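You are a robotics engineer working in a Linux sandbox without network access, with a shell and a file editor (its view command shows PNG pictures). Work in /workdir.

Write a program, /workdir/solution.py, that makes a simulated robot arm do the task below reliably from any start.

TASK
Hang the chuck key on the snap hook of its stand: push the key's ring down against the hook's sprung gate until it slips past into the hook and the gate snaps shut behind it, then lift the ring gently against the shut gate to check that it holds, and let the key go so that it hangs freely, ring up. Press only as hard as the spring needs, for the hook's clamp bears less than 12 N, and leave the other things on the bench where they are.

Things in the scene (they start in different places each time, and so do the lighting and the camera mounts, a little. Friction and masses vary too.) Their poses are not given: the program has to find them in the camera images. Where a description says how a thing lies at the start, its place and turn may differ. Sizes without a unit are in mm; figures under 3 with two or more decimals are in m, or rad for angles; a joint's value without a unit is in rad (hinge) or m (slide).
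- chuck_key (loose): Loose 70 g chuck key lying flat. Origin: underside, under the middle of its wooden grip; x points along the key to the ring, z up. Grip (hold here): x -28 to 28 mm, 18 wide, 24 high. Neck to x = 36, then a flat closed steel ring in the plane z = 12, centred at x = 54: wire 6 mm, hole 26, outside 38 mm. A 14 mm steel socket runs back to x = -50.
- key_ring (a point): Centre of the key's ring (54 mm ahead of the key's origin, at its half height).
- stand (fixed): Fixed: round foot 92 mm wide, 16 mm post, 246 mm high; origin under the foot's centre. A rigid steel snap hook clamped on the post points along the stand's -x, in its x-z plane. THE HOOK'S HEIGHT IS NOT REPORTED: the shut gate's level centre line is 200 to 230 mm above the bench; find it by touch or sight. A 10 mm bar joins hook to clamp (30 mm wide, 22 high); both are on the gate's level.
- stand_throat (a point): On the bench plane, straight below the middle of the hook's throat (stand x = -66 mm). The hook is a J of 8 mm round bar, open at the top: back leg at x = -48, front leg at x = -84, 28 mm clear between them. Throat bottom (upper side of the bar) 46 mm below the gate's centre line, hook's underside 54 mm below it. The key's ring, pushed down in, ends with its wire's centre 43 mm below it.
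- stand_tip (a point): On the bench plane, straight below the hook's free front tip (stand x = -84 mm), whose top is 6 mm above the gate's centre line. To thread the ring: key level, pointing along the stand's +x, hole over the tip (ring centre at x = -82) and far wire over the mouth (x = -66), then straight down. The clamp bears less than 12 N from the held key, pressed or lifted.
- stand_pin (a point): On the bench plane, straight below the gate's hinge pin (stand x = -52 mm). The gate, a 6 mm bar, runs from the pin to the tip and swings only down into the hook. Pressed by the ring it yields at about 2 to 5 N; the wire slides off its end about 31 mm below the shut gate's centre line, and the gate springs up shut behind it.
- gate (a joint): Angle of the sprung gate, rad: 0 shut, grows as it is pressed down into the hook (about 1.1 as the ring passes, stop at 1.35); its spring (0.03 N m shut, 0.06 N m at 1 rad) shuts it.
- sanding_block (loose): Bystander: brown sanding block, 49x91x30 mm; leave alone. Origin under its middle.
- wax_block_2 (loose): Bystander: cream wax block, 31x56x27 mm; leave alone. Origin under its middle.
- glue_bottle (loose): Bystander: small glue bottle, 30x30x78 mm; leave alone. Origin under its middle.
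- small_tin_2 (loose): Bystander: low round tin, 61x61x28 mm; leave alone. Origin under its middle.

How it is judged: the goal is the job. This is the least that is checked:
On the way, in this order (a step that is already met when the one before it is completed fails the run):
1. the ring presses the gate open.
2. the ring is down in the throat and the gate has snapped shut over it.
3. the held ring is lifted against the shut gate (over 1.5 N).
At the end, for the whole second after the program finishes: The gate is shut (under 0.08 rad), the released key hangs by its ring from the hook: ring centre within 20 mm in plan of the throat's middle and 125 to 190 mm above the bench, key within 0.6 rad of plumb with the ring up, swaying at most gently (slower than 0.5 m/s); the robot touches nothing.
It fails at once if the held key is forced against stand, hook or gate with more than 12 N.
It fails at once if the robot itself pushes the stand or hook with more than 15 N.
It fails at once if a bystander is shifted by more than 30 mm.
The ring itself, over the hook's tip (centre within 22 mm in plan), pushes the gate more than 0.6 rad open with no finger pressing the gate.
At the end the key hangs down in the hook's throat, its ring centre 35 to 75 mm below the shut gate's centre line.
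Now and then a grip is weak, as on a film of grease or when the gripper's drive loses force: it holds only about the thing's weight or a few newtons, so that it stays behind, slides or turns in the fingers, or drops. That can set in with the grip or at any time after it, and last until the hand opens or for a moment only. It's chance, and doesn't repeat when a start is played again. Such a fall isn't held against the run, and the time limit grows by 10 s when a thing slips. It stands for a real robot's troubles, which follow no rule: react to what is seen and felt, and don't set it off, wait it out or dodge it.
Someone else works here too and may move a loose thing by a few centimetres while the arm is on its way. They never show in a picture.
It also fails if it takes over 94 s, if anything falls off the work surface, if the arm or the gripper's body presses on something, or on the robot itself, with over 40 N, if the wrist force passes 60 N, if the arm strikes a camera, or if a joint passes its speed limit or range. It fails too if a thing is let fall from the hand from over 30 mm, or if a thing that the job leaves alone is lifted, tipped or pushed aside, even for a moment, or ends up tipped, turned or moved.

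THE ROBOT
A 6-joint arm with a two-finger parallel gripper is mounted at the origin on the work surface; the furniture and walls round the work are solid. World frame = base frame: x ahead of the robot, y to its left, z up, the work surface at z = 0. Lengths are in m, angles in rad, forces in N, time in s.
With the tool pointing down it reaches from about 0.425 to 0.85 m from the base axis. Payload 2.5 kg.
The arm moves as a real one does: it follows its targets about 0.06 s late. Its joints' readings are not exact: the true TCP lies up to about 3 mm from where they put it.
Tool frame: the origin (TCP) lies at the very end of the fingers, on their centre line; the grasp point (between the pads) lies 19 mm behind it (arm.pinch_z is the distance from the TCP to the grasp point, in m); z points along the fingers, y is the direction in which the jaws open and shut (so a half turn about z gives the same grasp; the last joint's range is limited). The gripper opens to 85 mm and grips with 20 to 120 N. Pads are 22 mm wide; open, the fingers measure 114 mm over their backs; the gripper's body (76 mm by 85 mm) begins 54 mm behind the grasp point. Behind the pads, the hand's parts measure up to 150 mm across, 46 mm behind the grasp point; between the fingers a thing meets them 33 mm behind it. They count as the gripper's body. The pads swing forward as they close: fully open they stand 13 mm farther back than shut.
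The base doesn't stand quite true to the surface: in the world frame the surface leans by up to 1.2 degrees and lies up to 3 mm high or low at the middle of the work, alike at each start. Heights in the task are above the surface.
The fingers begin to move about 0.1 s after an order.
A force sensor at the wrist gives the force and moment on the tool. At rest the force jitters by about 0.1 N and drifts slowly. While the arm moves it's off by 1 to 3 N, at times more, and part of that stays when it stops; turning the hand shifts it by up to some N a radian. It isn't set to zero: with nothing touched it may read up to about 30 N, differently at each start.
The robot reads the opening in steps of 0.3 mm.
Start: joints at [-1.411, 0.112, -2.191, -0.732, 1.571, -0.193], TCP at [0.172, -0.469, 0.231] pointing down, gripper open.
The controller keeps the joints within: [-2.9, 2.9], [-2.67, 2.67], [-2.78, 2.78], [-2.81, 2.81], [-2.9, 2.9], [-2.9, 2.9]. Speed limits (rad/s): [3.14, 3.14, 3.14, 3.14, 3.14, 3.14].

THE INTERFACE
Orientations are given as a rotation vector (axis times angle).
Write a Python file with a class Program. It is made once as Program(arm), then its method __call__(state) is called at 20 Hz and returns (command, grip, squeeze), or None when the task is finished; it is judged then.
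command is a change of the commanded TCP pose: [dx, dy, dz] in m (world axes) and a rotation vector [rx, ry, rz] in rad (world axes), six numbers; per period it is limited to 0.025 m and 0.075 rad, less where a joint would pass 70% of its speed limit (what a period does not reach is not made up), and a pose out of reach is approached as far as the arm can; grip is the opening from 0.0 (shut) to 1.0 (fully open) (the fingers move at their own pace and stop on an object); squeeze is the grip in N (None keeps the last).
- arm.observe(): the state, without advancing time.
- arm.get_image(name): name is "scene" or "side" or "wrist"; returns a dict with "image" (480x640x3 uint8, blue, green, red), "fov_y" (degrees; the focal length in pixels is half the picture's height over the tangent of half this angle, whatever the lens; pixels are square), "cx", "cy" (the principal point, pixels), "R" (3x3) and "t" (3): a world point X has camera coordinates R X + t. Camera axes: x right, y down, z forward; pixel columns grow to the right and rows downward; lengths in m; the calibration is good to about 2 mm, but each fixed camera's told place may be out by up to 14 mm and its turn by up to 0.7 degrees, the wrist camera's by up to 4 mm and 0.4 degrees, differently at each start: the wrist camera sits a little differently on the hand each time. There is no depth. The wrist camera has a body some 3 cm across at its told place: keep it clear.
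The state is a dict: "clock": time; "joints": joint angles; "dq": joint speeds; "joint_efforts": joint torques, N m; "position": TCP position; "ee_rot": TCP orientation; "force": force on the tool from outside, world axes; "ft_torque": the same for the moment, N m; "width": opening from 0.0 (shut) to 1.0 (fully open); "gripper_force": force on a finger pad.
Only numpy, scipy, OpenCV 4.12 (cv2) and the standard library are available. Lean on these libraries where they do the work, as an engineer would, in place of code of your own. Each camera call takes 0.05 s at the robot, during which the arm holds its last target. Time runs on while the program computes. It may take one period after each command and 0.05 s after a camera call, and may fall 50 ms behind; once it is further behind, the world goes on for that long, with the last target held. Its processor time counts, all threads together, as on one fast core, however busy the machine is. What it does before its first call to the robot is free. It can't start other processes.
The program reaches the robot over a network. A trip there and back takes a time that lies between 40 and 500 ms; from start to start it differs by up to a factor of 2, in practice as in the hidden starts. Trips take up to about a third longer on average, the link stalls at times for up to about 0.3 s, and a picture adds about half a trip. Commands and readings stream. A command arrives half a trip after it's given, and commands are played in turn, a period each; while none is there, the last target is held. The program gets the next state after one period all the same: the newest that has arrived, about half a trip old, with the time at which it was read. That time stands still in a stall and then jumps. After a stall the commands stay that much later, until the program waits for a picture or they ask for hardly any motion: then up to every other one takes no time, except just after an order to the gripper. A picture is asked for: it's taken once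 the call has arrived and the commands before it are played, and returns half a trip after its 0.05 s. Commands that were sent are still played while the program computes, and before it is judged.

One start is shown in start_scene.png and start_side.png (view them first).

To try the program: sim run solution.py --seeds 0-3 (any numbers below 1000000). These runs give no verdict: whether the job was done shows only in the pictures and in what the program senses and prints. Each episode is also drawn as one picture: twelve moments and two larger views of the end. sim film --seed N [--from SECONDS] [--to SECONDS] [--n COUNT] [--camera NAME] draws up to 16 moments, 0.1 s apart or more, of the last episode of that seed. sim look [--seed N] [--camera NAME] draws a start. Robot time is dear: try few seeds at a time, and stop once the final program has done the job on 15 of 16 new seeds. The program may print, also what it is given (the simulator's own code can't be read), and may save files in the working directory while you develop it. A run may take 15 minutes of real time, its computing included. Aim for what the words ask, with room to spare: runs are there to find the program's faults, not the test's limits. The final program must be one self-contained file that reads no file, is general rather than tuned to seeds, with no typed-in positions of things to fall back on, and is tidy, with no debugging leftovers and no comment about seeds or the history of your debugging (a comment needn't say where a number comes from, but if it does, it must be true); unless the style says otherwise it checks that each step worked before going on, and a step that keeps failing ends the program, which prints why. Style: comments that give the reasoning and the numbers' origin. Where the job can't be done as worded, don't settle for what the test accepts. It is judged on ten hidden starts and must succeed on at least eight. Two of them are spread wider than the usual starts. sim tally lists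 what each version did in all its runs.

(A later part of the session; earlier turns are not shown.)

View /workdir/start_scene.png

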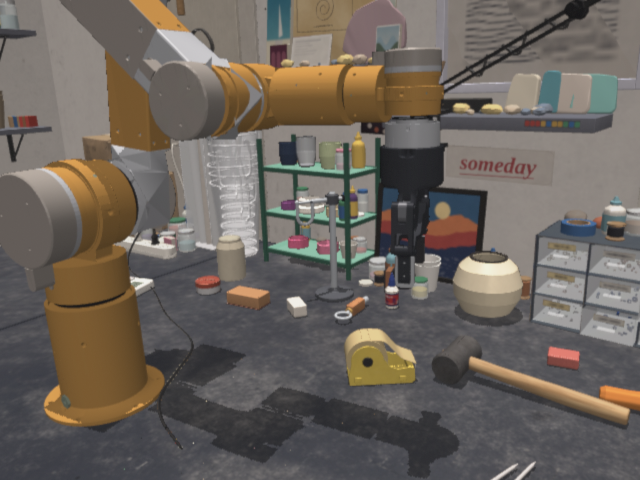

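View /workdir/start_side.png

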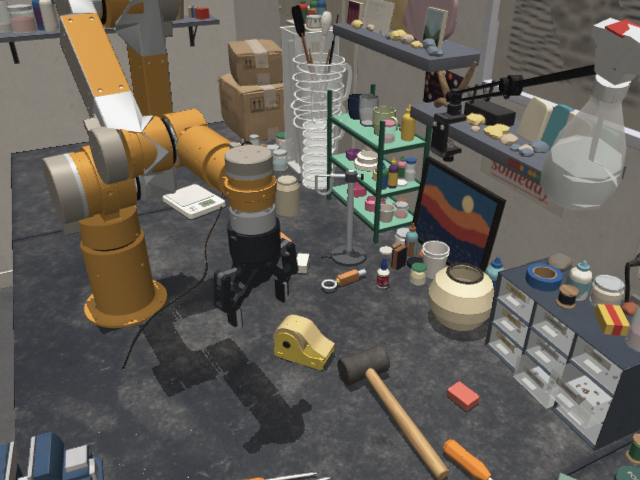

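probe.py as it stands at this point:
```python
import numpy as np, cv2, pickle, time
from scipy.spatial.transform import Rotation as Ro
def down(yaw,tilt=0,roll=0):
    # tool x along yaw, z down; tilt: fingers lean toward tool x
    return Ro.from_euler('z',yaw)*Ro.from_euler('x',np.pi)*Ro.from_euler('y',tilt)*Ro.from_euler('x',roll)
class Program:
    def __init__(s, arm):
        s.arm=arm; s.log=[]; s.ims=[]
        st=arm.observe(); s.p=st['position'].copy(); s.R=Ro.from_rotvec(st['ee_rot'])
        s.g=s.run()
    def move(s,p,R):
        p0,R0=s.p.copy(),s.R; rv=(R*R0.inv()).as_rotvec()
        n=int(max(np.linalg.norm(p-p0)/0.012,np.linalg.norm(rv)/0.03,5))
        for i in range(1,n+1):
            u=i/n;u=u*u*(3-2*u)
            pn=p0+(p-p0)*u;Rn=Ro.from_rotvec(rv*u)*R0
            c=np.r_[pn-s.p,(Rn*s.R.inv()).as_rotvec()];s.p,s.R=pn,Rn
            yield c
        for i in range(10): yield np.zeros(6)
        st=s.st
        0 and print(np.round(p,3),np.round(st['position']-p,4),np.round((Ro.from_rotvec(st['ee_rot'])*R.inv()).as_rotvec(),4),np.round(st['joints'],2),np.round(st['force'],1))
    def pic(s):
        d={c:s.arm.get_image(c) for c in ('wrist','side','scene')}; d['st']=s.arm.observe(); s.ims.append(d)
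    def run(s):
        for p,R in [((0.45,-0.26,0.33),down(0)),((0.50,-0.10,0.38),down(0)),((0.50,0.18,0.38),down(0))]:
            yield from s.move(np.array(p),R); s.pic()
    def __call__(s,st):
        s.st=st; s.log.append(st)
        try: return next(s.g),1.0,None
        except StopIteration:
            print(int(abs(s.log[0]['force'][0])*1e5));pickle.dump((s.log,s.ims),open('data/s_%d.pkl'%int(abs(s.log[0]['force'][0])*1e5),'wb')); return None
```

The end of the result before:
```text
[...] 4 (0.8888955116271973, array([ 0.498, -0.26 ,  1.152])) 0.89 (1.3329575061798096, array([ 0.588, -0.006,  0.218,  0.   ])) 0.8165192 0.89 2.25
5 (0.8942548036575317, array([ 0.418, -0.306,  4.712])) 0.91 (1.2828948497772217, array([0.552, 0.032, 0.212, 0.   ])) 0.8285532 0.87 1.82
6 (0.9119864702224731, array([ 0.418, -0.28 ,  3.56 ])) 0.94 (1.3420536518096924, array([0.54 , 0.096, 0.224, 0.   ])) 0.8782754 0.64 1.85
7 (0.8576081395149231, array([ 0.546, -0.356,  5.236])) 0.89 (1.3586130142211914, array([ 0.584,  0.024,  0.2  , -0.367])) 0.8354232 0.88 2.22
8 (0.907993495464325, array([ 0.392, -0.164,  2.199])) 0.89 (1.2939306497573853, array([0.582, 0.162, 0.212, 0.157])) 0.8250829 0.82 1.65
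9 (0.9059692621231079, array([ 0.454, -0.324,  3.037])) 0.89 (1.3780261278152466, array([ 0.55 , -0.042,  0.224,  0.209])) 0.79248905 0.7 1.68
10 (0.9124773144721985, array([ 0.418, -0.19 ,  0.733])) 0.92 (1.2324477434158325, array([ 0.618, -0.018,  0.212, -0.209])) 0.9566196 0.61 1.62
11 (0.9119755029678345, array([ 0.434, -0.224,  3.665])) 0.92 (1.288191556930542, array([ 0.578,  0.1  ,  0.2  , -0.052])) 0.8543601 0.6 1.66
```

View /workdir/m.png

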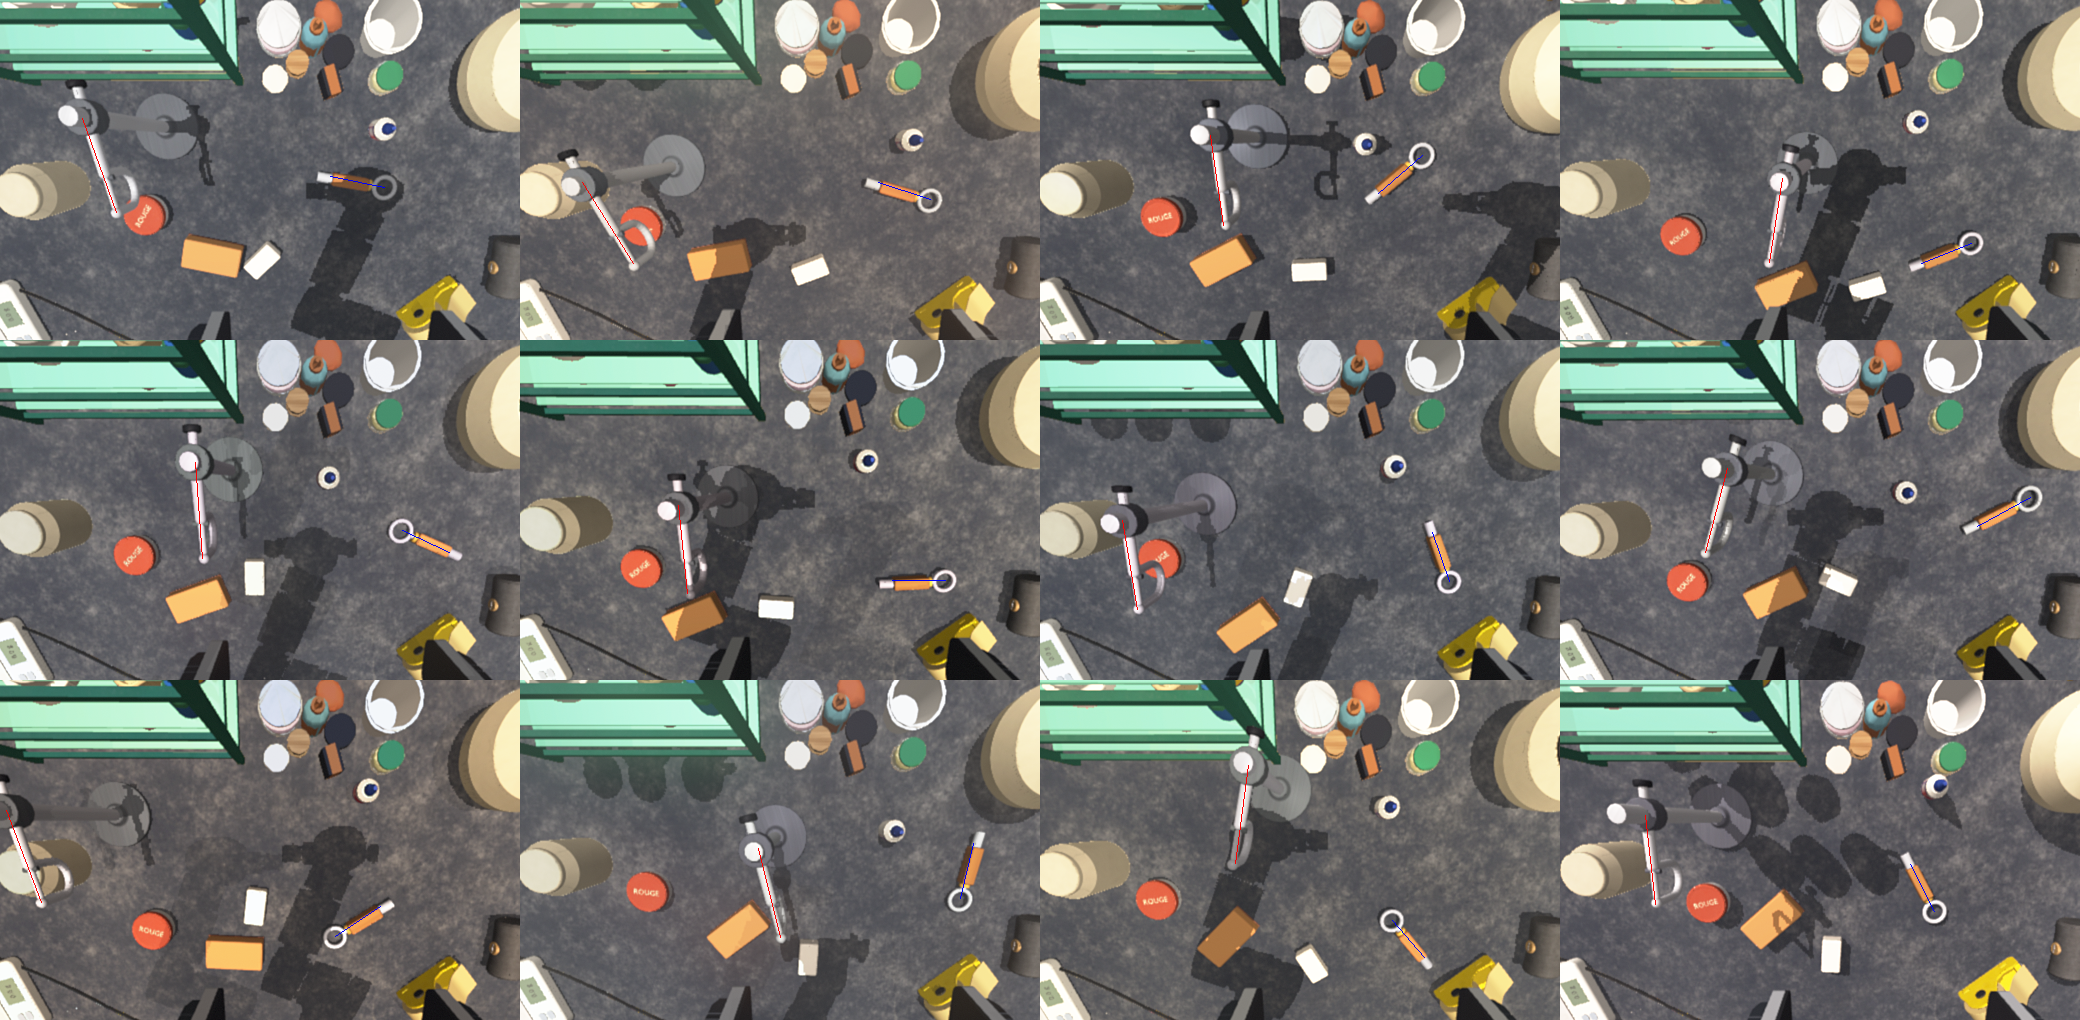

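```bash
cd /workdir; cat vis.py > probe2.py; python3 - <<'E'
s=open('/workdir/probe.py').read()
a=s.index("        for p,R in"); b=s.index("    def __call__")
s=s[:a]+'''        s.grip=1.0
        for p,R in [((0.45,-0.26,0.33),down(0)),((0.50,-0.06,0.38),down(0)),((0.50,0.14,0.38),down(0))]:
            yield from s.move(np.array(p),R); s.pic()
        V=[View(d['wrist']) for d in s.ims]
        (_,st),_=search_stand(V[1:]); _,k=search_key(V[0],(0.47,-0.22)); s.meta=(st,k)
        Rs=Ro.from_euler('z',st[3]); S=st[:3]
        for dy in (0.07,-0.07):
            yield from s.move(S+Rs.apply([-0.10,dy-0.019,0.075]),down(st[3])); s.pic()
        yaw=(k[2]+0.6+np.pi)%(2*np.pi)-np.pi-0.6; d=np.array([np.cos(yaw),np.sin(yaw),0]); G=np.r_[k[:2],0]-0.054*d
        s.grip=0.45
        yield from s.move(G+[0,0,0.28],down(yaw/2))
        for z in (0.10,0.035,0.008):
            yield from s.move(G+[0,0,z],down(yaw)); s.pic()
        s.grip=0
        for i in range(20): yield np.zeros(6)
        s.pic(); print(s.st['width'],s.st['gripper_force'])
        yield from s.move(G+[0,0,0.27],down(yaw)); s.pic()
        psi=1.1; d=np.array([np.cos(psi),np.sin(psi),0])
        for z in (0.05,0.02):
            yield from s.move(S+Rs.apply(np.array([-0.082,0,z])-0.054*d),down(st[3]+psi)); s.pic()
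'''+s[b:]
s=s.replace("1.0,None","s.grip,100").replace("(s.log,s.ims)","(s.log,s.ims,s.meta)").replace("data/s_","data/c_").replace("('wrist','side','scene')","('wrist',)")
open('/workdir/probe2.py','a').write(s)
E
sim run probe2.py --seeds 0,3,8,10 | grep -v drawn
```

```text
seed 0: ran (25.97 s, 1.32 s of it while the program computed)
  peaks (forces smoothed over 0.04 s; joint_speed as a share of its limit): {'wrist_N': 5.26, 'joint_speed': 0.42}
  printed:
    0.17318501170960188 98.86500599778628
    335647
seed 3: ran (22.52 s, 1.07 s of it while the program computed)
  peaks (forces smoothed over 0.04 s; joint_speed as a share of its limit): {'wrist_N': 7.07, 'joint_speed': 0.59}; upsets: ['chuck_key was moved 25 mm at 9.5 s']
  printed:
    0.17318501170960188 97.83857279922813
    298143
seed 8: ran (22.77 s, 1.48 s of it while the program computed)
  peaks (forces smoothed over 0.04 s; joint_speed as a share of its limit): {'wrist_N': 25.09, 'joint_speed': 0.54}; upsets: ['chuck_key was moved 16 mm at 12.5 s']
  printed:
    0.17617096018735365 98.66583466529846
    18721
seed 10: ran (20.07 s, 1.29 s of it while the program computed)
  peaks (forces smoothed over 0.04 s; joint_speed as a share of its limit): {'wrist_N': 6.84, 'joint_speed': 0.63}
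  printed:
    0.17617096018735365 98.7168037891388
    220514
4 run
```

```bash
cd /workdir; mv data/c_335647.pkl data/c0.pkl; mv data/c_298143.pkl data/c3.pkl; mv data/c_18721.pkl data/c8.pkl; mv data/c_220514.pkl data/c10.pkl
python3 -c "
import pickle,cv2,numpy as np
D=[pickle.load(open(f'data/c{i}.pkl','rb'))[1] for i in (0,3,8,10)]
for ks,n in (((3,4,11),'m'),((5,7,9),'m2')):
  cv2.imwrite(n+'.png',np.vstack([np.hstack([d[k]['wrist']['image'] for k in ks]) for d in D]))
"
```

View /workdir/m.png

View /workdir/m2.png

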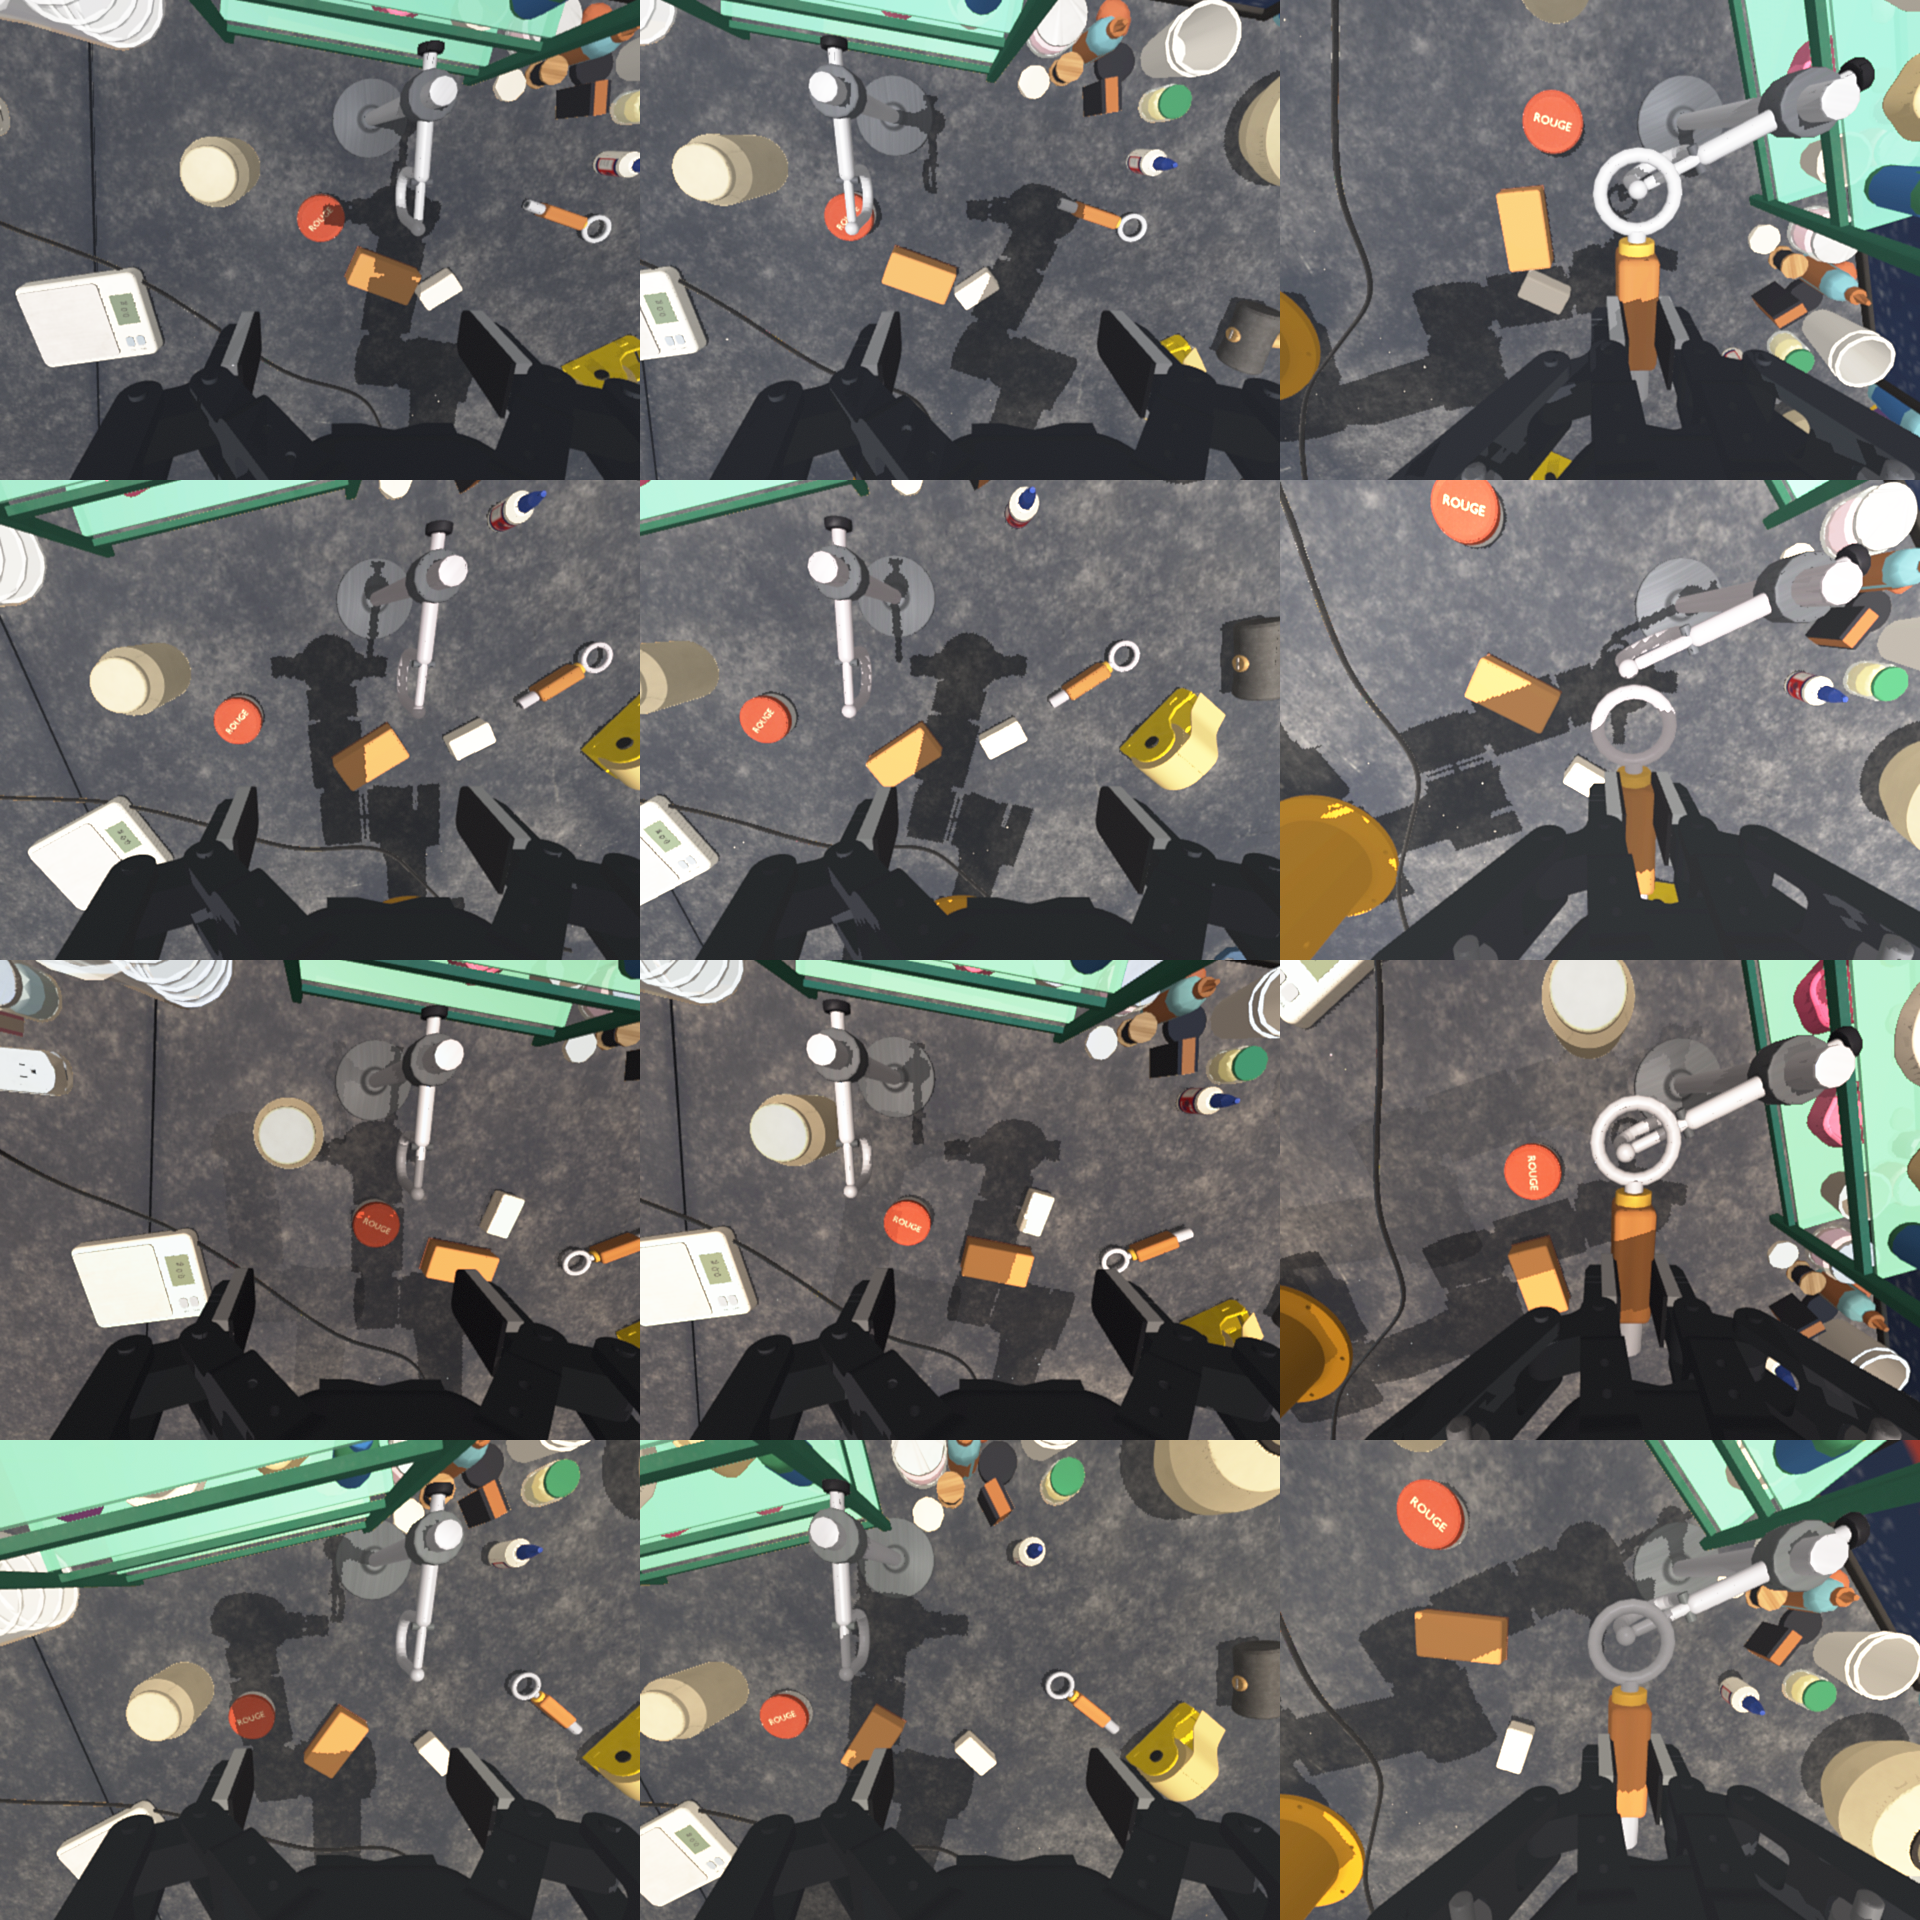

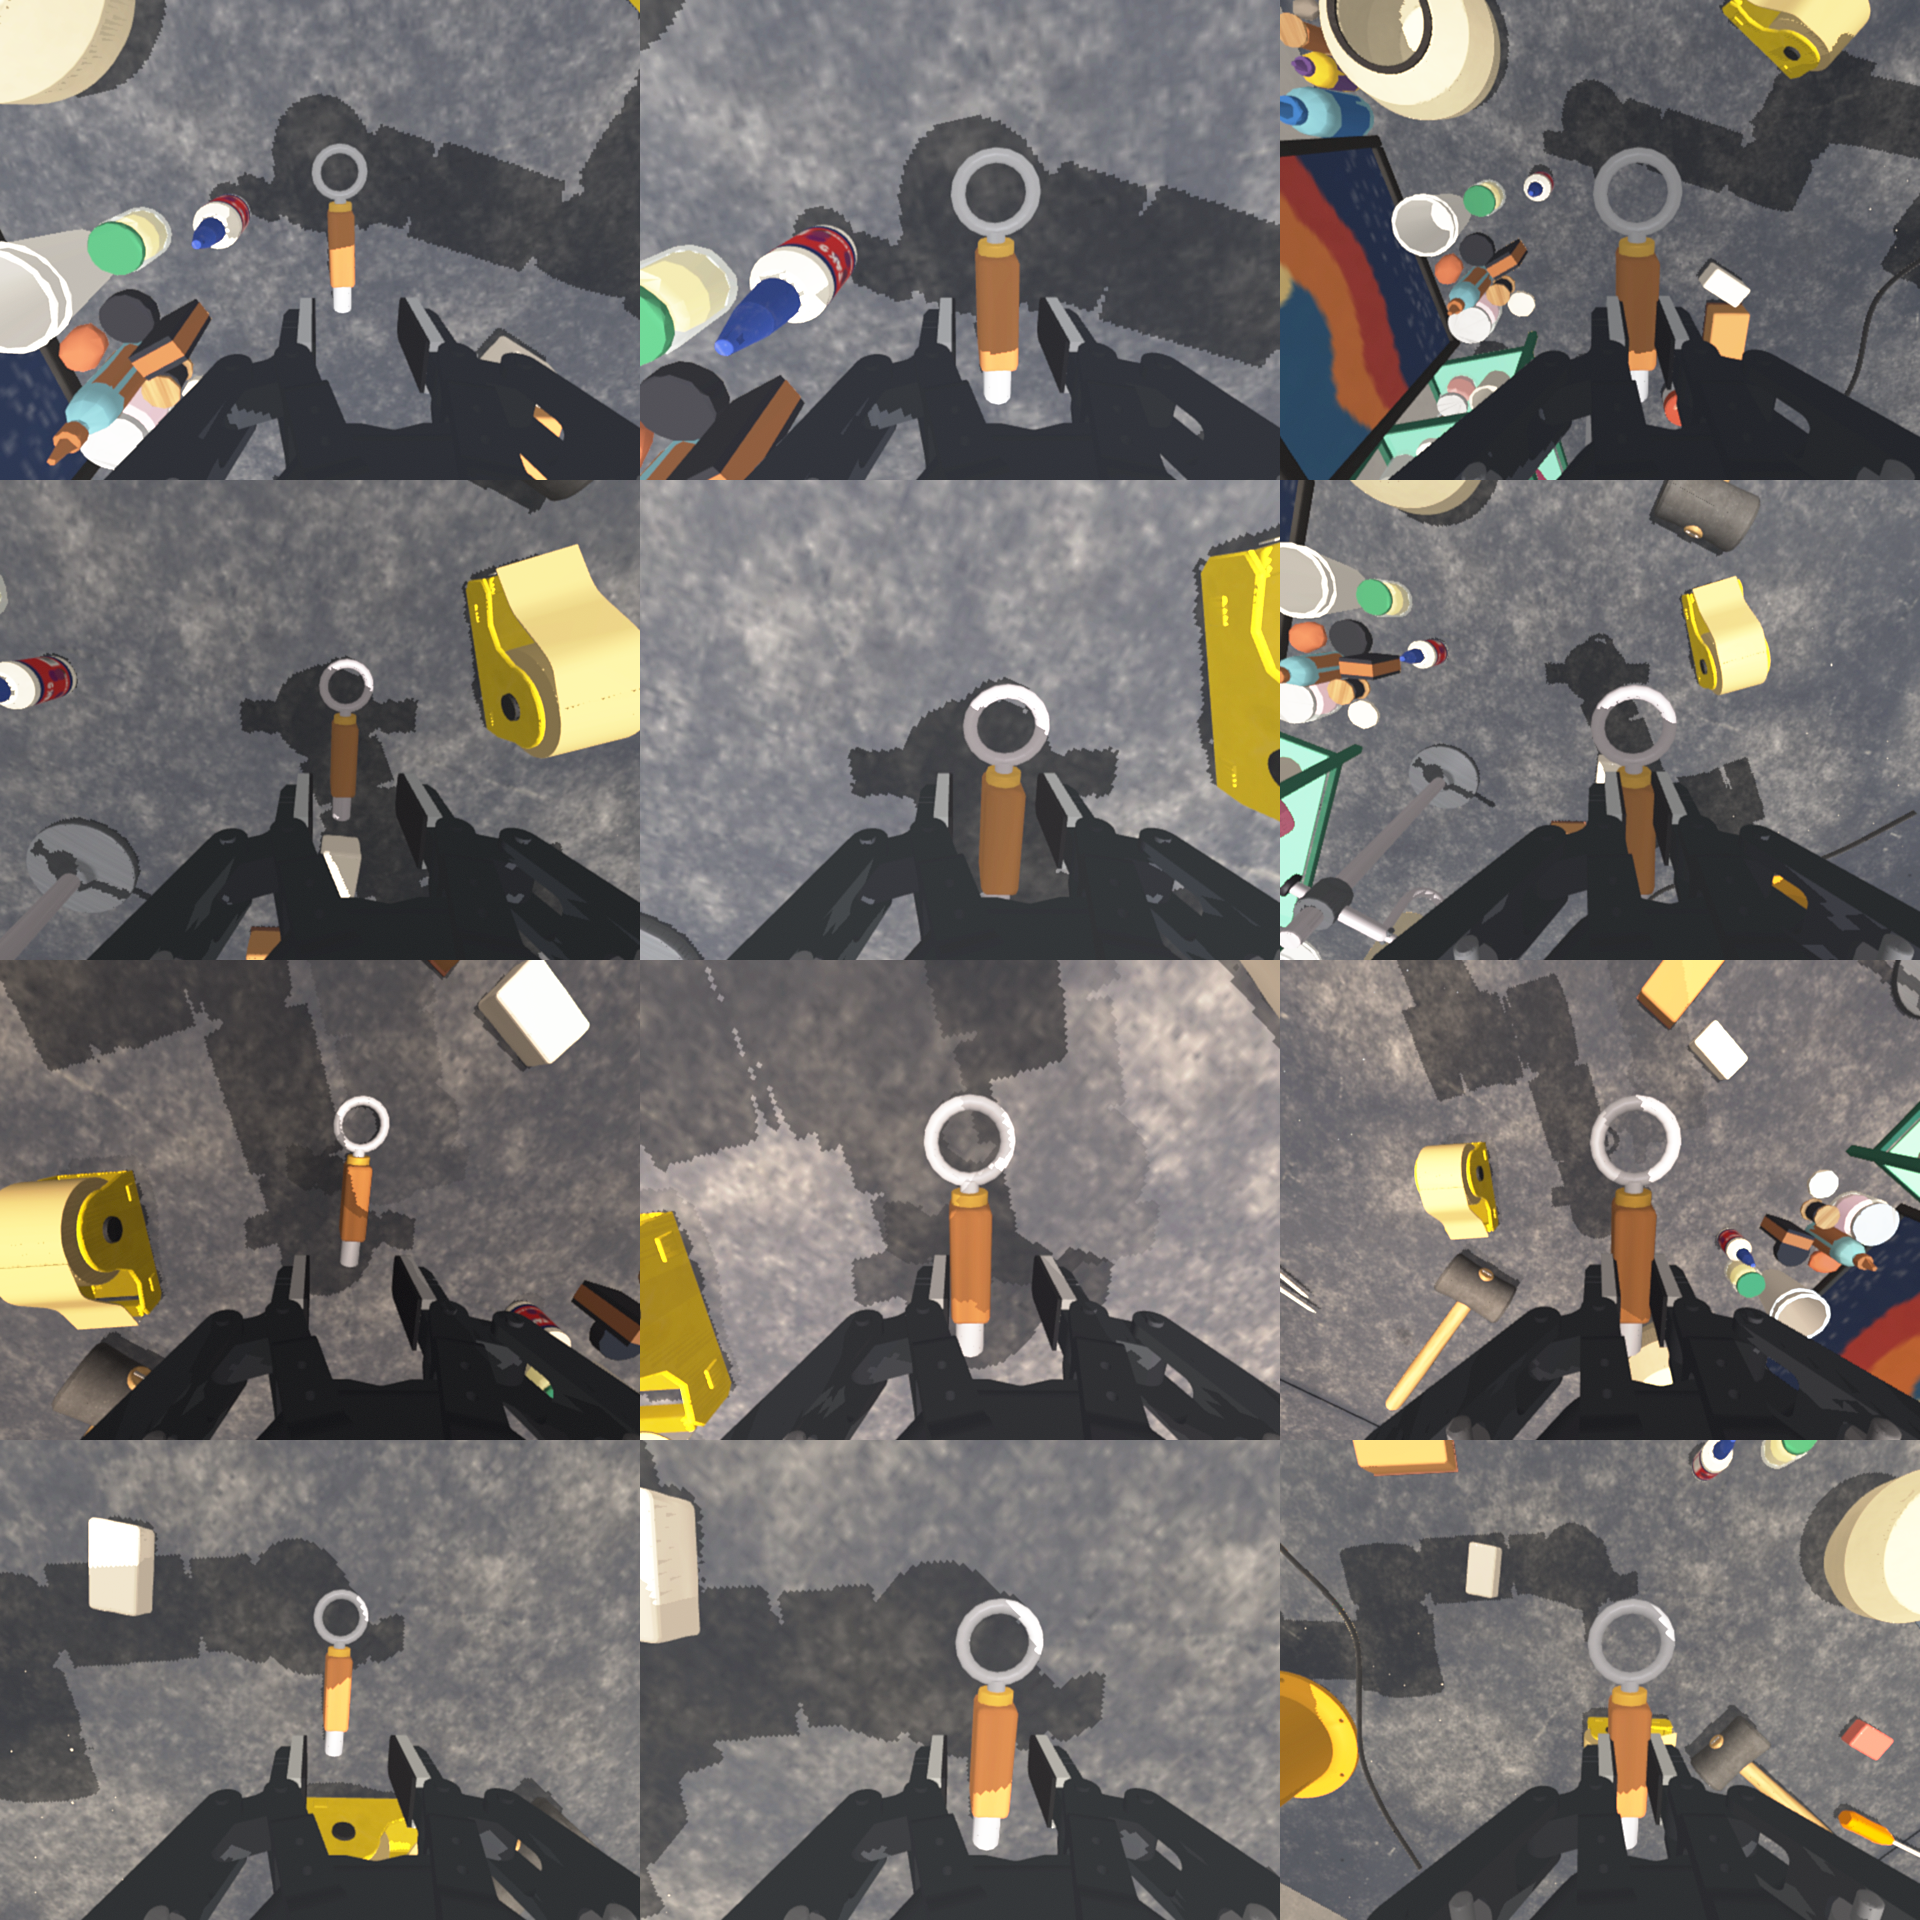

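```bash
cd /workdir; python3 -c "
import pickle,cv2,numpy as np
np.set_printoptions(precision=4,suppress=True)
D=[pickle.load(open(f'data/c{i}.pkl','rb')) for i in (0,3,8,10)]
z=lambda i,k,x,y:cv2.resize(D[i][1][k]['wrist']['image'][y:y+240,x:x+300],None,fx=3,fy=3,interpolation=cv2.INTER_CUBIC)
cv2.imwrite('m.png',np.vstack([np.hstack([z(1,11,300,40),z(2,11,300,40)]),np.hstack([z(0,4,80,20),z(2,7,190,110)])]))
L=D[2][0];f0=L[0]['force']
for s in L:
  if 13.5<s['clock']<17.5: print(s['clock'],s['position'],np.round(s['force']-f0,1),round(s['width'],3),round(s['gripper_force']))
"
```

View /workdir/m.png

```text
13.5083 [ 0.4242 -0.2093  0.1031] [ 6.1 11.3 -0.1] 0.451 0
13.5583 [ 0.4242 -0.2093  0.1033] [ 5.9 11.3  0.1] 0.451 0
13.6083 [ 0.4242 -0.2093  0.1033] [ 6.  11.5  0. ] 0.451 0
13.6583 [ 0.4242 -0.2093  0.1034] [ 5.6 11.8  0.2] 0.451 0
13.85 [ 0.4241 -0.2092  0.1035] [ 5.7 11.9  0.1] 0.451 0
13.9 [ 0.4246 -0.2095  0.1038] [ 5.  12.7  0.7] 0.451 0
13.95 [ 0.4275 -0.2112  0.1017] [ 5.6 12.1  4.5] 0.451 0
14.0 [ 0.4294 -0.2127  0.0897] [ 7.4 11.4  5.4] 0.451 0
14.05 [ 0.4274 -0.2117  0.0686] [ 4.1 12.1 -1.4] 0.451 0
14.1 [ 0.4236 -0.2088  0.0472] [ 4.2 13.4 -5.4] 0.451 0
14.15 [ 0.4204 -0.2064  0.0346] [ 3.4 11.3 -6.3] 0.451 0
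14.2 [ 0.4207 -0.2062  0.033 ] [ 4.8 12.2 -2.3] 0.451 0
14.25 [ 0.4233 -0.2082  0.0366] [ 7.2 11.6  1.1] 0.451 0
14.3 [ 0.4245 -0.2094  0.0388] [ 6.1 11.5  0.8] 0.451 0
14.35 [ 0.4251 -0.2095  0.0399] [ 6.  12.1  0.5] 0.451 0
14.4 [ 0.4252 -0.2098  0.0402] [ 6.2 11.4 -0.2] 0.451 0
14.45 [ 0.4253 -0.2098  0.0404] [ 6.3 11.4  0.1] 0.451 0
14.5 [ 0.4253 -0.2098  0.0404] [ 6.3 11.7 -0.3] 0.451 0
14.55 [ 0.4252 -0.2098  0.0404] [ 5.8 11.5 -0.2] 0.451 0
14.725 [ 0.4253 -0.2098  0.0403] [ 6.4 11.6 -0.3] 0.451 0
14.75 [ 0.4252 -0.2097  0.0402] [ 6.1 11.6 -0.4] 0.451 0
14.75 [ 0.4252 -0.2097  0.0402] [ 6.1 11.6 -0.4] 0.451 0
14.875 [ 0.4251 -0.2096  0.0321] [ 6.6 10.5 -2.3] 0.451 0
14.925 [ 0.4234 -0.2087  0.0272] [ 3.2 12.   0.2] 0.451 0
14.975 [ 0.4253 -0.2096  0.0222] [ 7.7 11.9  2.4] 0.451 0
15.025 [ 0.4289 -0.2095  0.0187] [ 8.2 18.1 29.9] 0.451 14
15.075 [ 0.4262 -0.2099  0.0129] [ 8.5 13.  -1.5] 0.451 0
15.125 [ 0.422  -0.2088  0.0091] [ 2.7 11.9 -4. ] 0.451 0
15.175 [ 0.4245 -0.2093  0.0113] [ 8.3 12.3  1.9] 0.451 0
15.225 [ 0.4231 -0.2095  0.0104] [ 4.8 11.3 -1.8] 0.451 0
15.275 [ 0.4239 -0.2093  0.011 ] [ 6.8 12.8  0. ] 0.451 0
15.325 [ 0.4239 -0.2096  0.0113] [ 5.9 11.7 -0.2] 0.451 0
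15.375 [ 0.4238 -0.2096  0.0112] [ 5.3 11.7 -0.8] 0.451 0
15.425 [ 0.4242 -0.2094  0.0115] [ 6.2 11.9  0.1] 0.451 0
15.6417 [ 0.4242 -0.2096  0.0116] [ 5.8 11.8  0.2] 0.451 0
15.6917 [ 0.4241 -0.2095  0.0116] [ 6.  11.4 -0.5] 0.451 0
15.7417 [ 0.424  -0.2095  0.0116] [ 5.9 11.5 -0.4] 0.451 0
15.7917 [ 0.424  -0.2095  0.0116] [ 6.  11.8  0.2] 0.382 0
15.8417 [ 0.424  -0.2095  0.0116] [ 5.4 11.2 -0. ] 0.296 0
15.8917 [ 0.424  -0.2095  0.0116] [ 5.3 11.8  3.7] 0.206 6
15.9417 [ 0.4244 -0.2097  0.012 ] [ 5.6 12.3  3.6] 0.176 99
15.9917 [ 0.4244 -0.2097  0.0121] [ 6.5 11.8  1.4] 0.176 99
16.0417 [ 0.4244 -0.2097  0.012 ] [ 6.2 11.2  2.2] 0.176 99
16.0917 [ 0.4244 -0.2097  0.012 ] [ 6.3 11.2  2.4] 0.176 99
16.1417 [ 0.4244 -0.2097  0.012 ] [ 6.3 11.1  2.3] 0.176 99
16.1917 [ 0.4244 -0.2097  0.012 ] [ 6.4 10.9  1.9] 0.176 99
16.2417 [ 0.4244 -0.2097  0.012 ] [ 6.2 10.7  2.2] 0.176 99
16.2917 [ 0.4244 -0.2097  0.012 ] [ 6.2 10.8  2.1] 0.176 99
16.3417 [ 0.4244 -0.2096  0.012 ] [ 6.2 10.6  2.3] 0.176 99
16.3917 [ 0.4244 -0.2096  0.012 ] [ 6.  11.   2.5] 0.176 99
16.4417 [ 0.4244 -0.2096  0.012 ] [ 6.3 10.7  2.8] 0.176 99
16.4917 [ 0.4244 -0.2095  0.012 ] [ 6.4 10.9  2.5] 0.176 99
16.5417 [ 0.4244 -0.2095  0.012 ] [ 6.3 10.8  2.7] 0.176 99
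16.5917 [ 0.4244 -0.2095  0.012 ] [ 6.4 10.9  3. ] 0.176 99
16.7667 [ 0.4243 -0.2095  0.012 ] [ 6.2 11.   3.5] 0.176 99
16.8167 [ 0.4243 -0.2094  0.012 ] [ 7.  10.6  3.1] 0.176 99
16.8667 [ 0.423  -0.2084  0.0122] [ 6.1 11.2 -2.7] 0.176 98
16.9167 [ 0.4216 -0.2073  0.0152] [ 5.  12.4 -2.7] 0.176 98
16.9667 [ 0.4216 -0.2073  0.0227] [ 6.5 12.7 -2. ] 0.176 98
17.0167 [ 0.4217 -0.2074  0.033 ] [ 6.1 10.9 -0.1] 0.176 98
17.0667 [ 0.4217 -0.2074  0.0456] [ 5.9 12.2  0.3] 0.176 98
17.1167 [ 0.4218 -0.2075  0.0602] [ 5.9 13.1 -0.2] 0.176 98
17.1667 [ 0.4219 -0.2075  0.0764] [ 6.4 13.1  0.5] 0.176 98
17.2167 [ 0.4217 -0.2074  0.0936] [ 6.1 12.   1.6] 0.176 98
17.2667 [ 0.4212 -0.2069  0.1114] [ 5.9 11.7  0.8] 0.176 98
17.3167 [ 0.4211 -0.2069  0.1301] [ 5.7 11.2 -1.1] 0.176 98
17.3667 [ 0.4213 -0.2069  0.1491] [ 5.9 13.1 -0.7] 0.176 98
17.4167 [ 0.4214 -0.207   0.168 ] [ 8.1 11.7  1.5] 0.176 98
17.4667 [ 0.4215 -0.207   0.1862] [ 6.5 10.  -1.1] 0.176 98
```

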